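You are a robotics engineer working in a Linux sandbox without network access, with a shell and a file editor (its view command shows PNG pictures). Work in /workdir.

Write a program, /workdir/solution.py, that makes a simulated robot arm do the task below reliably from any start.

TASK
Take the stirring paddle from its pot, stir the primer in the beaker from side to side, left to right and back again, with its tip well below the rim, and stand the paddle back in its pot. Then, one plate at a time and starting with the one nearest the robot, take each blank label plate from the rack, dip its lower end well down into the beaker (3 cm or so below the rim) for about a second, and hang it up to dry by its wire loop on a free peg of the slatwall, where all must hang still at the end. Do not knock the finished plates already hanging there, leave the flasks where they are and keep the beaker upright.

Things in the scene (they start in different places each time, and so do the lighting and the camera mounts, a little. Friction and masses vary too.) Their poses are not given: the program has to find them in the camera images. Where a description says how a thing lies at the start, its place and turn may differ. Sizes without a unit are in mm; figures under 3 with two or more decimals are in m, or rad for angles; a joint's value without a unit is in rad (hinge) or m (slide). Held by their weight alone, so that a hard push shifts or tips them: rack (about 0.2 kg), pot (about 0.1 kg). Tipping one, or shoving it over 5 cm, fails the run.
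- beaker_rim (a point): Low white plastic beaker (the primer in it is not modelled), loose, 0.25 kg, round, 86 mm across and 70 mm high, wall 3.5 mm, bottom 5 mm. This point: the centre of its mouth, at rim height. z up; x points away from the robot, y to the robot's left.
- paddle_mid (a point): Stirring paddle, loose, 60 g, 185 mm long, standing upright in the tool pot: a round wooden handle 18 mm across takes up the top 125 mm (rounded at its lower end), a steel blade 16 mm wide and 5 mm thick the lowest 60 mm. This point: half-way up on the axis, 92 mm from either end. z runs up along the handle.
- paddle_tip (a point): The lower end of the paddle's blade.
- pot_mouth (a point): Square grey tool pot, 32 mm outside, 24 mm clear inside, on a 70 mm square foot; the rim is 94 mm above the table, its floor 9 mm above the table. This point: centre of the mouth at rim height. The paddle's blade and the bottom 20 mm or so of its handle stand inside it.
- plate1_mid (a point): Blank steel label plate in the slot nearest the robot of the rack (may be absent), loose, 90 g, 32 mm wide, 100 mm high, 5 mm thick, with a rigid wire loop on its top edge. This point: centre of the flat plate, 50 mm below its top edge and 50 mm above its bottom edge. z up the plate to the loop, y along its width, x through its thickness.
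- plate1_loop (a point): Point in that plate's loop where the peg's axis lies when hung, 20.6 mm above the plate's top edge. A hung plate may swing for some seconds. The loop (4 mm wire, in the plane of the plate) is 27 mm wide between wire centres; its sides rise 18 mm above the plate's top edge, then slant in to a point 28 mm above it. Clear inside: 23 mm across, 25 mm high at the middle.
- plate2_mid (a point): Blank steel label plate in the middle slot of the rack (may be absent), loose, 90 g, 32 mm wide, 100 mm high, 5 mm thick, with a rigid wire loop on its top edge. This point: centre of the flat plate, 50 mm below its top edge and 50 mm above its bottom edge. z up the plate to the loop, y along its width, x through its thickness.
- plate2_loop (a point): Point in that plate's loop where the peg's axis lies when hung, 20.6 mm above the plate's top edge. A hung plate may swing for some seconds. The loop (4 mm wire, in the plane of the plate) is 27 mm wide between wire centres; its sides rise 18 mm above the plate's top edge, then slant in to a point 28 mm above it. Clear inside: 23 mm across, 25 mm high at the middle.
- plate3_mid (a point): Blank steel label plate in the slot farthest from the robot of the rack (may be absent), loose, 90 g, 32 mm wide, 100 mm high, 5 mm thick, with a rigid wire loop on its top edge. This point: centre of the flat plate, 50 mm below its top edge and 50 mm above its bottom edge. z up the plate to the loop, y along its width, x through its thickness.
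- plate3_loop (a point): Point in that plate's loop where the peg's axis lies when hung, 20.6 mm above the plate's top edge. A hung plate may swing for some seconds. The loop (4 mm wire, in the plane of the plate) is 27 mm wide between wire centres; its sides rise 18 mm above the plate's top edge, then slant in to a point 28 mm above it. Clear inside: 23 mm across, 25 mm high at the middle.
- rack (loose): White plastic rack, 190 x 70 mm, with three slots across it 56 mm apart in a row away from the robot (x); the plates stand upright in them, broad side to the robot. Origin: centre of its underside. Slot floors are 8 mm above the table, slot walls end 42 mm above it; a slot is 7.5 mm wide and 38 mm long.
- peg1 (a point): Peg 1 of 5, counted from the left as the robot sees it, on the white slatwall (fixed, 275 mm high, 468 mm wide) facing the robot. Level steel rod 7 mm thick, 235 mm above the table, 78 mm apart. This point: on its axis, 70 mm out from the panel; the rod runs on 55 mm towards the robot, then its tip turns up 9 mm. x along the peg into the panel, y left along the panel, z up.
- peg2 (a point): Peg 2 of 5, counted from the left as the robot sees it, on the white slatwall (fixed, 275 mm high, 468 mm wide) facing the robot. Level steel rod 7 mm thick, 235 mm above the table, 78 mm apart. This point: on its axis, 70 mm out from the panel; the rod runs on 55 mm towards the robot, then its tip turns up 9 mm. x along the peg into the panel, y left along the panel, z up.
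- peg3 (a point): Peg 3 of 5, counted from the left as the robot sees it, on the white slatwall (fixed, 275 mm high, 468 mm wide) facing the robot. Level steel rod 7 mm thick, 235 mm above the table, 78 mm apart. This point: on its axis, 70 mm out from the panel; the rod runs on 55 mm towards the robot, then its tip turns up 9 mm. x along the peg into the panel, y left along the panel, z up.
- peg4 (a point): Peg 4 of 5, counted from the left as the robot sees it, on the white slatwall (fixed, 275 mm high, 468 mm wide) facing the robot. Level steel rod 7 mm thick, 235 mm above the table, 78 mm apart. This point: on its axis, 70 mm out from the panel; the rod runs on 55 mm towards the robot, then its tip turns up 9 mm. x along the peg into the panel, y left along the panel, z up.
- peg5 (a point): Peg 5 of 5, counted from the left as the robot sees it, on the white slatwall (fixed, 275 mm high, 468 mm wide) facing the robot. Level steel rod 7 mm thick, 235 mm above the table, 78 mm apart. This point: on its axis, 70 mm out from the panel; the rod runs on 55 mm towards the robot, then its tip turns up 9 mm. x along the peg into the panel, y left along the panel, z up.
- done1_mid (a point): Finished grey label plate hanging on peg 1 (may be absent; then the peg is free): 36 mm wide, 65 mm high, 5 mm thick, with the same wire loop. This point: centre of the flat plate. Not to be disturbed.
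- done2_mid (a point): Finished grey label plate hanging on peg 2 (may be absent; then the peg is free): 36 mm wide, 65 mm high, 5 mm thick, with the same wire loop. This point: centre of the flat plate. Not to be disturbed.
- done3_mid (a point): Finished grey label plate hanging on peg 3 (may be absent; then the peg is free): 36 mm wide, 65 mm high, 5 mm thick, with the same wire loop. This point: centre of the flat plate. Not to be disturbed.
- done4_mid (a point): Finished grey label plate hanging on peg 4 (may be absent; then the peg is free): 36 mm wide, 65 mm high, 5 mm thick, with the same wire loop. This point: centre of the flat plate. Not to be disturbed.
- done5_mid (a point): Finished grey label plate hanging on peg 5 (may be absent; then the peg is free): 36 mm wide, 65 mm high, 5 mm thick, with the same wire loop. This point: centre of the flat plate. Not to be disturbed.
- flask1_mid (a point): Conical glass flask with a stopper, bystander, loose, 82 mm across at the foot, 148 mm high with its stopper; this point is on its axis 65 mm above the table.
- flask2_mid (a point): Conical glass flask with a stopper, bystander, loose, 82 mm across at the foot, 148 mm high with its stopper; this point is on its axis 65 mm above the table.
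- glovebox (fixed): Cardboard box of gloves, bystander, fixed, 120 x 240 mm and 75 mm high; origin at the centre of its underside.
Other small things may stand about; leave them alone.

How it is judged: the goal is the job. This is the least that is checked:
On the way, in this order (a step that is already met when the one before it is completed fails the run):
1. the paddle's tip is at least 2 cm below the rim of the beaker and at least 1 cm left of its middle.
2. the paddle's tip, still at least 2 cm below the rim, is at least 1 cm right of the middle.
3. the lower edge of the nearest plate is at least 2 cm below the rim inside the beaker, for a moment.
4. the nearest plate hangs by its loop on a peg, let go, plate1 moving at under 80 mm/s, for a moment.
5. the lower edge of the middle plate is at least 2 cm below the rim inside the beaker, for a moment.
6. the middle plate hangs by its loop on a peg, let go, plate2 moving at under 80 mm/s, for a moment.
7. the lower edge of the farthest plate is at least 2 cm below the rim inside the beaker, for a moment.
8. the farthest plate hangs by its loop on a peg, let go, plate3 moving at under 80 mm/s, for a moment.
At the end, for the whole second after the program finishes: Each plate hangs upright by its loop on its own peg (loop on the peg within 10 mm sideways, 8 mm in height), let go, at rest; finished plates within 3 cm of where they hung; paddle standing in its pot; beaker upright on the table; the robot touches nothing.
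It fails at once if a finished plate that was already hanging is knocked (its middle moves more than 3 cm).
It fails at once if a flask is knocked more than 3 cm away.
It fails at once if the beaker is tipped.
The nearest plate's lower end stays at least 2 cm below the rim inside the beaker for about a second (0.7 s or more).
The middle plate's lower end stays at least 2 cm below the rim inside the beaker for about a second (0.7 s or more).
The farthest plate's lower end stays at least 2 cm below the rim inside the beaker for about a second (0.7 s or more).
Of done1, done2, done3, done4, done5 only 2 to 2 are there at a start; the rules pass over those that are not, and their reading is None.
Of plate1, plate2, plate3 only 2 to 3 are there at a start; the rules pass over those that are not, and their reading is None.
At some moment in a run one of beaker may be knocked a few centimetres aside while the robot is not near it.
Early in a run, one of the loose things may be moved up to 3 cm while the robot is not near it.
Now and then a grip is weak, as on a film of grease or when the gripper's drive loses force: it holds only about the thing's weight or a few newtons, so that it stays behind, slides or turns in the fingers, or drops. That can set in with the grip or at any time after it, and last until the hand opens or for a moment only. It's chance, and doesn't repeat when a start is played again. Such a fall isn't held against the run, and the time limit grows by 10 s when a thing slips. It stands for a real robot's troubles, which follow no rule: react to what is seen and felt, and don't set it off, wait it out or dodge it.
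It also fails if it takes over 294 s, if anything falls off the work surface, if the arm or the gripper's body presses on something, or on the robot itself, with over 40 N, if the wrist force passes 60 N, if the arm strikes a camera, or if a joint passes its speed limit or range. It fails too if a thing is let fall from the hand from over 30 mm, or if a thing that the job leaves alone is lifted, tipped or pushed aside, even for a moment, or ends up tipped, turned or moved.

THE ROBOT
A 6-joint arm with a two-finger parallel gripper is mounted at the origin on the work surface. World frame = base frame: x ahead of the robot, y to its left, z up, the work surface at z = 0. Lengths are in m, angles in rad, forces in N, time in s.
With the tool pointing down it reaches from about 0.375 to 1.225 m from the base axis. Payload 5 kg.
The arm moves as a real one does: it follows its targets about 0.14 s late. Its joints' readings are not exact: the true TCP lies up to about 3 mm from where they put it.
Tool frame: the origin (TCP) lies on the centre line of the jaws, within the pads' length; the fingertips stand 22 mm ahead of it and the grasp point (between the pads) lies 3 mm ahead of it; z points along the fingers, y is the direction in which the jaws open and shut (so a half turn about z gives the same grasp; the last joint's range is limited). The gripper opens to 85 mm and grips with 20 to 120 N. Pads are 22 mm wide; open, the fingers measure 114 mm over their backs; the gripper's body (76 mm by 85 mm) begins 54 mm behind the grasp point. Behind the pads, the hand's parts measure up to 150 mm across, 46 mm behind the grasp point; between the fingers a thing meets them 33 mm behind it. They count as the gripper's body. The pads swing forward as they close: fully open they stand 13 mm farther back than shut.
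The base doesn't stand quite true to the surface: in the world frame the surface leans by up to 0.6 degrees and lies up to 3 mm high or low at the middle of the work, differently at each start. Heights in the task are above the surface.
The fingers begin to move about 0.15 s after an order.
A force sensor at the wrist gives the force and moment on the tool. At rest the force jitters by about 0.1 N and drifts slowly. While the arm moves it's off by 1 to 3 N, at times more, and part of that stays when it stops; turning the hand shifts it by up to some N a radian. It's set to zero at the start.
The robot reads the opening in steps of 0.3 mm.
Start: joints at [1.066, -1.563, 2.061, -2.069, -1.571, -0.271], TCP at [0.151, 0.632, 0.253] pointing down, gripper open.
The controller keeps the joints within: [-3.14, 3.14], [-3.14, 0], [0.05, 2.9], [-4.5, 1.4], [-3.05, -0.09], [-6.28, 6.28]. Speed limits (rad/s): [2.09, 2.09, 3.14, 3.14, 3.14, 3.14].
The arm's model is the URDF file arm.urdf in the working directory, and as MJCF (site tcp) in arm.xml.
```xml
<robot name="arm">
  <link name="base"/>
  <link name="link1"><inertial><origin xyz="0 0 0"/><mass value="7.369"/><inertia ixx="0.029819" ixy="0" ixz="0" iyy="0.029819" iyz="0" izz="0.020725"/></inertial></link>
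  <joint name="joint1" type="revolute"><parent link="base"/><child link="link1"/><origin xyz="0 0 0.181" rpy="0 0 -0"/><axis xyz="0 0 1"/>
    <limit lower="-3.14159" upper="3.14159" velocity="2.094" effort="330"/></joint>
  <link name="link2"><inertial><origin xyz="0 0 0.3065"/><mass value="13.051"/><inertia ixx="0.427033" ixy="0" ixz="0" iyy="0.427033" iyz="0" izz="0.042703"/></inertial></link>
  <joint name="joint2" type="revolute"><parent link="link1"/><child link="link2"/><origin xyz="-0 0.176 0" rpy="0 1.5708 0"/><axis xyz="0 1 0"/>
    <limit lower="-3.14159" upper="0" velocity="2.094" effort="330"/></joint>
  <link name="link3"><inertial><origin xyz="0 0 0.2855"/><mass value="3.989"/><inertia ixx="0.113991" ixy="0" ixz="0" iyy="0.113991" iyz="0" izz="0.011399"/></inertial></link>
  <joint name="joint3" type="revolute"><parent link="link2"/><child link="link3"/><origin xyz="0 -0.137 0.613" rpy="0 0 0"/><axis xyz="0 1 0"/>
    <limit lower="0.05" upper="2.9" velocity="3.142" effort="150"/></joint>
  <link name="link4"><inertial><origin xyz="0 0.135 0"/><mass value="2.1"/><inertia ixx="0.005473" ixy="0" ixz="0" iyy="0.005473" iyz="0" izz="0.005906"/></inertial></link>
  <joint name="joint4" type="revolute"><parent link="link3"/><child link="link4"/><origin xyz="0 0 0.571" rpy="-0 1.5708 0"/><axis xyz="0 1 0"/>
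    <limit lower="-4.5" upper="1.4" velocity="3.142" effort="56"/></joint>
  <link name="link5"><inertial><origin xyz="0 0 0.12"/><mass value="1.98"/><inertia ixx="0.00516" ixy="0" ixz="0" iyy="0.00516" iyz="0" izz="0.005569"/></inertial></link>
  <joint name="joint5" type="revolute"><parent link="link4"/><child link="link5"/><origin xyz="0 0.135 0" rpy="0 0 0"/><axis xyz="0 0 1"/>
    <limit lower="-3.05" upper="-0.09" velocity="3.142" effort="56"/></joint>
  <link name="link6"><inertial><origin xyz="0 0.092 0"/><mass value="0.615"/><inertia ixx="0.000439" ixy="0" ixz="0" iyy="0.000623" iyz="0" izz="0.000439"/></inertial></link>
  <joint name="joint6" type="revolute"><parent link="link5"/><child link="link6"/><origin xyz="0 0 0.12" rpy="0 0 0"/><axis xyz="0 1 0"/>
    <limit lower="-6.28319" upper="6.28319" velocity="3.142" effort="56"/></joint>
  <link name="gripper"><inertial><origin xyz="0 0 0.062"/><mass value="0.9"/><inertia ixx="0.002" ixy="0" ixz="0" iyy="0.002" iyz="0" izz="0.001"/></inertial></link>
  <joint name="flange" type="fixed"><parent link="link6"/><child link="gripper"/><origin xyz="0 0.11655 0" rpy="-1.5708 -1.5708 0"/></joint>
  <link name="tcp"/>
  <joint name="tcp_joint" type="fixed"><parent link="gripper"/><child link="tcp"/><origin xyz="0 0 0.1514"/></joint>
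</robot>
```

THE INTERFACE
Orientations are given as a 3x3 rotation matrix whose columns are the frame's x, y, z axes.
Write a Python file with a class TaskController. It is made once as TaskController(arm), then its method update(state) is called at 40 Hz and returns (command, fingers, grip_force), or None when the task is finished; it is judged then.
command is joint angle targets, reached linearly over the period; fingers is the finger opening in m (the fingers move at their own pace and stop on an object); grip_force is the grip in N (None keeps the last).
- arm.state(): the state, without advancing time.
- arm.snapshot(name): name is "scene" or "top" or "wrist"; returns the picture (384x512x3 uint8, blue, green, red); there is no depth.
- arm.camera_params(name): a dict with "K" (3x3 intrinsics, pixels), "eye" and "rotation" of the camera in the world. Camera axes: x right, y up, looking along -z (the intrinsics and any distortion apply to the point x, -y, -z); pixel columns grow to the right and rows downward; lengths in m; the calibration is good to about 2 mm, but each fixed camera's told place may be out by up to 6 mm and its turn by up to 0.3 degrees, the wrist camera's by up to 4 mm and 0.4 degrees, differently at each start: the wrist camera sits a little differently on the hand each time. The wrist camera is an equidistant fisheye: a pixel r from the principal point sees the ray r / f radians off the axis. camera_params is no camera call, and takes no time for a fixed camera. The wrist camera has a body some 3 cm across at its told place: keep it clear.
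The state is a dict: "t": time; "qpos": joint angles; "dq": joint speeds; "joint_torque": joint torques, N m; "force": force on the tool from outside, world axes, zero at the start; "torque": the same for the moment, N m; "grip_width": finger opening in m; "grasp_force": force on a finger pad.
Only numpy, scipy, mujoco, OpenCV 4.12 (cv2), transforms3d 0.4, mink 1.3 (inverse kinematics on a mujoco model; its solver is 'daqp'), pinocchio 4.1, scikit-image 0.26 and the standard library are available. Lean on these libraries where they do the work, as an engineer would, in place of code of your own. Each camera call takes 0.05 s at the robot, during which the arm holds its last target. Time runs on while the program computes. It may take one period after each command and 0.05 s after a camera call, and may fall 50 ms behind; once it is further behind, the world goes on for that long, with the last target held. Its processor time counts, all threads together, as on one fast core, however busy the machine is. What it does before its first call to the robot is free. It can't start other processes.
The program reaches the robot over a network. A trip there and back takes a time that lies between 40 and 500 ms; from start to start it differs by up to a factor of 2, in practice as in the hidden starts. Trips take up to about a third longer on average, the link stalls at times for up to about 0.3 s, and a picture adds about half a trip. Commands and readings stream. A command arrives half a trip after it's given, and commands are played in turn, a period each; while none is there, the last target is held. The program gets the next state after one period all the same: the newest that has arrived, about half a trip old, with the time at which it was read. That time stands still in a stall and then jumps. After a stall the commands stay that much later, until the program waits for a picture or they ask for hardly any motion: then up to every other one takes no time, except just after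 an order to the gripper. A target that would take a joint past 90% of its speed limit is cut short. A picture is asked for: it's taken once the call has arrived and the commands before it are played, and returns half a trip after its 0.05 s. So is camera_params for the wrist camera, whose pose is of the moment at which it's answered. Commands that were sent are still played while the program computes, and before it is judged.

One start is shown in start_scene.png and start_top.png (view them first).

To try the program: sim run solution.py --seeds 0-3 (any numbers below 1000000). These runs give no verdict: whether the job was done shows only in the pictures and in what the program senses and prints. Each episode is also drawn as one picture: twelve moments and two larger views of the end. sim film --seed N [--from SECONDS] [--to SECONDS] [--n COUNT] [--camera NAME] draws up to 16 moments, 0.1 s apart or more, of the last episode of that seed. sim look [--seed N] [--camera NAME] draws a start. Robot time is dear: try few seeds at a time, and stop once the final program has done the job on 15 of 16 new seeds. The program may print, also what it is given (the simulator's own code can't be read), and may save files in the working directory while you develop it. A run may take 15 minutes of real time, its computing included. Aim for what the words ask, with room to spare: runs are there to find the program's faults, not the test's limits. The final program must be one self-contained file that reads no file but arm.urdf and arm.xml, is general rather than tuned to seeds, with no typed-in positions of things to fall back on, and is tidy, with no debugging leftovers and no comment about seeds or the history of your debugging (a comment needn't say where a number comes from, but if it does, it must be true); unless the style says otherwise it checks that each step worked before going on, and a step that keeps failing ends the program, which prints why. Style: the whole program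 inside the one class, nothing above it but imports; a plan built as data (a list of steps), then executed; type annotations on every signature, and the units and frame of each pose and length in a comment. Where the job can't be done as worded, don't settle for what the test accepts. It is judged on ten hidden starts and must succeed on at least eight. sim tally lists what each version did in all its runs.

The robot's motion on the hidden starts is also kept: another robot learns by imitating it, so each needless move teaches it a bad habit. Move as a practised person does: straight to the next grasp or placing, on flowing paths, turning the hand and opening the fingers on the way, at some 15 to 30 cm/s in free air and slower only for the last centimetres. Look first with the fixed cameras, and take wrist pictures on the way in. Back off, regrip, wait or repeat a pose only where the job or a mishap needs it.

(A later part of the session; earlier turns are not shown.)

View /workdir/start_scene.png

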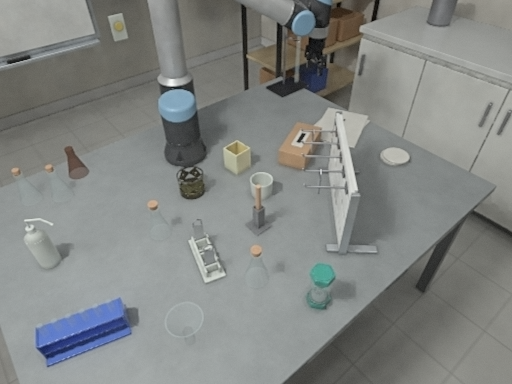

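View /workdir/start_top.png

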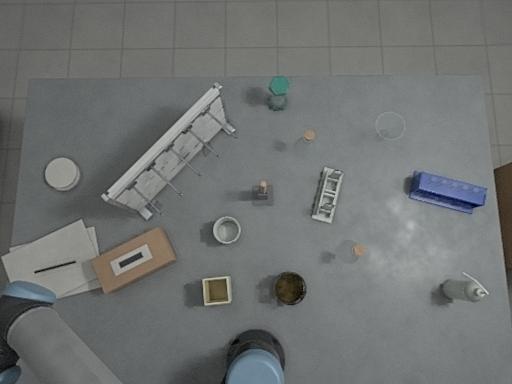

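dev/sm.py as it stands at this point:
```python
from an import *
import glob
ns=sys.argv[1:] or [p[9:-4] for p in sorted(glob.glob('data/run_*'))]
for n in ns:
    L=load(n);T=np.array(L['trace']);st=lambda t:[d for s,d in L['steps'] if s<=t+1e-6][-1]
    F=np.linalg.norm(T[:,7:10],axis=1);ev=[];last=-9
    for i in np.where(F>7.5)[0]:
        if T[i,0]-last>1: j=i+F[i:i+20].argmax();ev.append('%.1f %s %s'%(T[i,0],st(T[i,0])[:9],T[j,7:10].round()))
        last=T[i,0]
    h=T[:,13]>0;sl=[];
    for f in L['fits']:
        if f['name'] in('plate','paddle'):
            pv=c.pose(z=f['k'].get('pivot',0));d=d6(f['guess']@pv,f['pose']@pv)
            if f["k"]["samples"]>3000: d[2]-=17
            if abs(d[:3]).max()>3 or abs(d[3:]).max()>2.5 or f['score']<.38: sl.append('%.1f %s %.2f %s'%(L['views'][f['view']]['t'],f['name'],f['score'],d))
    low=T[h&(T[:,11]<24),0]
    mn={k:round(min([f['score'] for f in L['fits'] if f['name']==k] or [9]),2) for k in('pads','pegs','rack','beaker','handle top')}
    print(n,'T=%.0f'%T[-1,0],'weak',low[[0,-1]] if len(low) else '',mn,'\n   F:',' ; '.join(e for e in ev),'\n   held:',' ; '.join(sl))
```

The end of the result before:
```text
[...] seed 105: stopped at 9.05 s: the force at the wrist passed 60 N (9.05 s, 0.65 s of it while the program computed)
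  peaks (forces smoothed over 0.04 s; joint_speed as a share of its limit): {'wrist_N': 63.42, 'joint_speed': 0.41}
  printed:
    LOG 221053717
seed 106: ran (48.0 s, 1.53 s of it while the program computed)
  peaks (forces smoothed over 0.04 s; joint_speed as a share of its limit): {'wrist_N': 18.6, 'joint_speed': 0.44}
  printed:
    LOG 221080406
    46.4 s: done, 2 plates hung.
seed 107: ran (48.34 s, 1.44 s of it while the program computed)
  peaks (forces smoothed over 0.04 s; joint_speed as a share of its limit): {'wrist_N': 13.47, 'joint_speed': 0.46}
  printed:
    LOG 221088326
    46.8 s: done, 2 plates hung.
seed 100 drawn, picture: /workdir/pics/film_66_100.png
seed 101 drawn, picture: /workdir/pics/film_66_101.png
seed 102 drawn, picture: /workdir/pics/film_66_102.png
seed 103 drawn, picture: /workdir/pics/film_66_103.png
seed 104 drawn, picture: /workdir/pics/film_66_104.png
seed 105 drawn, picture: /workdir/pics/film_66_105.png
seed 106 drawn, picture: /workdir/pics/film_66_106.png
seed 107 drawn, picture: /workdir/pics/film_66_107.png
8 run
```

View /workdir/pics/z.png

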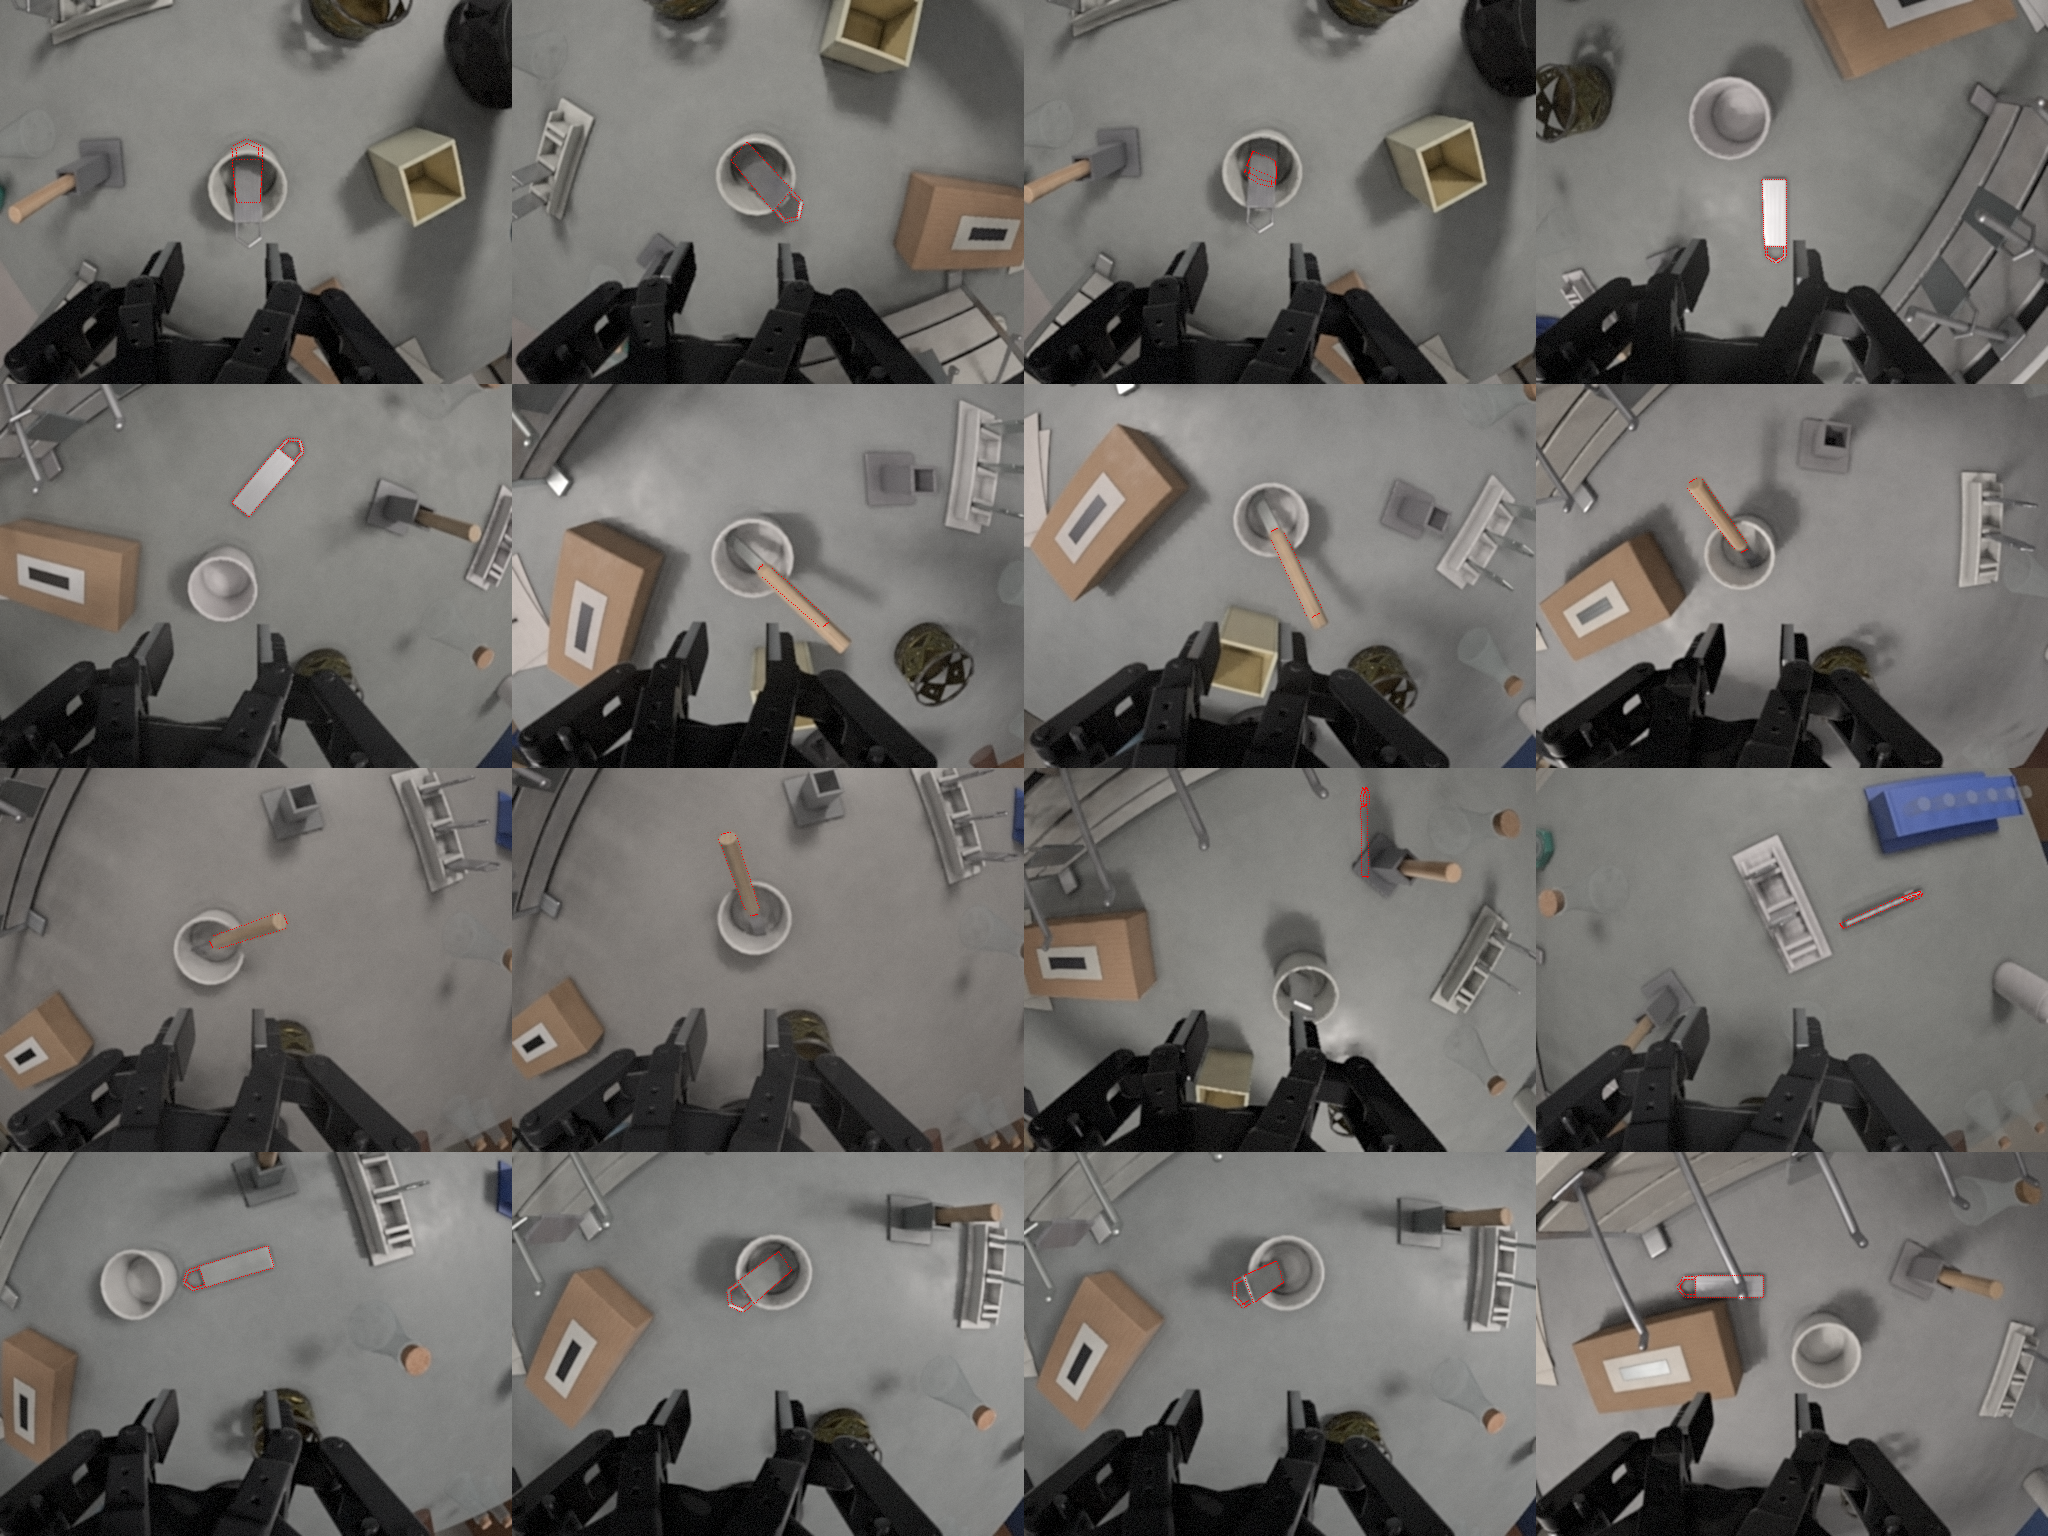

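```bash
cd /workdir; python dev/an.py 221053717 0 20; python dev/sm.py 220951672 220951760 220951444 220951537 221043670 221080406 221088326
```

View /workdir/pics/z.png

View /workdir/pics/film_66_105.png

```text
2 0.4 survey the ta pads 0.82 [-0.7  5.  -0.5 -0.  -0.  -0. ] [155.3 630.5 253.8]
3 4.0 find the free pegs 0.52 [ 6.6 -2.6  4.3 -0.1 -0.  -1. ] [691.9 167.7 239.3]
3 4.0 find the free pegs 0.6 [ 7.4 -2.6  5.2 -0.1  0.  -0.6] [638.1 224.3 240.2]
3 4.0 find the free pegs 0.5 [ 7.7 -2.7  5.7  0.1  0.  -0.4] [584.1 280.4 240.7]
3 4.0 find the free finished 0.47 [-23.   -0.4  -1.   -0.   -0.   -0.1] [525.2 331.7 238.9]
3 4.0 find the free finished 0.07 [-31.3  -0.2   0.3  -0.   -0.   -0.8] [572.8 269.5 240.3]
3 4.0 find the free finished -0.03 [-31.3  -0.1   0.4  -0.    0.    1.7] [626.3 213.1 240.6]
3 4.0 find the free finished 0.15 [43.6  0.5 -0.6 -0.  -0.  -0.9] [733.9 208.4 239.7]
3 4.0 find the free finished 0.43 [-8.7  1.  -2.  -0.  -0.  -1.7] [749.3 116.2 238.5]
4 5.6 take the padd handle top 0.88 [ 2.4 -0.2 -0.4  0.   0.   0. ] [621.4  -1.2   8.6]
4 5.6 take the padd pot 0.27 [-0.6 -0.4  0.5  0.   0.  -5.9] [620.8  -1.7   0.1]
220951672 T=59 weak  {'pads': 0.82, 'pegs': 0.29, 'rack': 0.62, 'beaker': 0.62, 'handle top': 0.78} 
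   F: 28.1 hang plat [-5.  4. 11.] ; 41.7 hang plat [-5.  4. 12.] ; 56.6 hang plat [-5.  4. 11.] 
   held: 9.1 paddle 0.66 [-4.1  0.  -6.9  0.  -0.6 -0. ] ; 9.1 paddle 0.67 [ -7.1  -0.  -10.4   0.   -1.8   0. ] ; 13.5 paddle 0.66 [-2.   0.  -6.3 -0.   0.3  0. ] ; 13.5 paddle 0.71 [ -7.3   0.  -12.5   0.3  -1.7  -0. ] ; 35.3 plate 0.70 [-3.4 -0.  -1.6  1.6 -0.8 -0. ]
220951760 T=52 weak [20.967 38.408] {'pads': 0.86, 'pegs': 0.29, 'rack': 0.7, 'beaker': 0.57, 'handle top': 0.86} 
   F: 20.7 take plat [-1.  1.  9.] ; 23.6 take plat [0. 1. 8.] ; 32.5 hang plat [-4.  1. 11.] ; 49.5 hang plat [-4.  1. 11.] 
   held: 47.0 plate 0.58 [-0.6 -0.  -1.8 -0.5 -2.7 -0. ]
220951444 T=51 weak  {'pads': 0.81, 'pegs': 0.33, 'rack': 0.75, 'beaker': 0.69, 'handle top': 0.86} 
   F: 29.7 hang plat [  7. -15.   4.] ; 33.1 hang plat [-3. -1. 10.] ; 48.8 hang plat [-5.  3. 11.] 
   held: 9.7 paddle 0.77 [-2.8  0.  -6.3 -0.  -0.3 -0. ] ; 9.7 paddle 0.77 [-4.2 -0.  -8.1 -0.2 -1.  -0. ] ; 15.0 paddle 0.77 [-2.1  0.  -5.7  0.  -0.1  0. ] ; 15.0 paddle 0.77 [-4.6  0.  -8.7 -0.3 -1.3  0. ] ; 24.3 plate 0.37 [-3.5  0.   0.5  0.  -1.1 -0. ] ; 24.3 plate 0.56 [-4.7  0.  -0.7  2.  -1.6  0. ]
220951537 T=50 weak  {'pads': 0.82, 'pegs': 0.33, 'rack': 0.67, 'beaker': 0.54, 'handle top': 0.79} 
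   F: 21.3 take plat [-1.  1.  9.] ; 30.9 hang plat [-5.  2. 10.] ; 47.4 hang plat [-5.  2. 11.] 
   held: 10.0 paddle 0.65 [ -4.   -0.  -25.8   1.    2.8   0. ] ; 15.1 paddle 0.68 [-6.2 -0.  -7.9  0.5 -1.8 -0. ]
221043670 T=61 weak  {'pads': 0.84, 'pegs': 0.36, 'rack': 0.55, 'beaker': 0.45, 'handle top': 0.82} 
   F: 29.0 hang plat [-4.  3.  9.] ; 44.1 hang plat [-5.  4. 12.] ; 59.3 hang plat [-4.  3.  9.] 
   held: 9.0 paddle 0.65 [-3.5  0.  -3.6 -0.1 -0.4  0. ] ; 13.5 paddle 0.64 [-3.1  0.  -3.  -0.2 -0.5  0. ]
221080406 T=46 weak  {'pads': 0.83, 'pegs': 0.48, 'rack': 0.74, 'beaker': 0.64, 'handle top': 0.77} 
   F: 16.8 stand the [-1.  1. 19.] ; 29.5 hang plat [-6.  4. 14.] ; 43.8 hang plat [-5.  3. 12.] 
   held: 10.0 paddle 0.65 [-4.4  0.  -7.4  0.6 -2.   0. ] ; 14.6 paddle 0.68 [-3.5 -0.  -6.6  0.4 -1.6 -0. ]
221088326 T=47 weak  {'pads': 0.84, 'pegs': 0.35, 'rack': 0.68, 'beaker': 0.66, 'handle top': 0.85} 
   F: 30.1 hang plat [-5.  3. 12.] ; 44.5 hang plat [ 0. -2.  9.] 
   held: 9.5 paddle 0.72 [-3.2  0.   0.9  0.3 -1.2 -0. ] ; 42.1 plate 0.47 [ 0.6  0.  -3.5  0.3  1.5 -0. ] ; 46.4 plate 0.33 [0.  0.  0.  0.  0.1 3.5] ; 46.6 plate 0.33 [ 0.   0.   0.  -0.1 -0.1  3.9] ; 46.8 plate 0.34 [ 0.   0.   0.  -0.1 -0.   3.9]
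```

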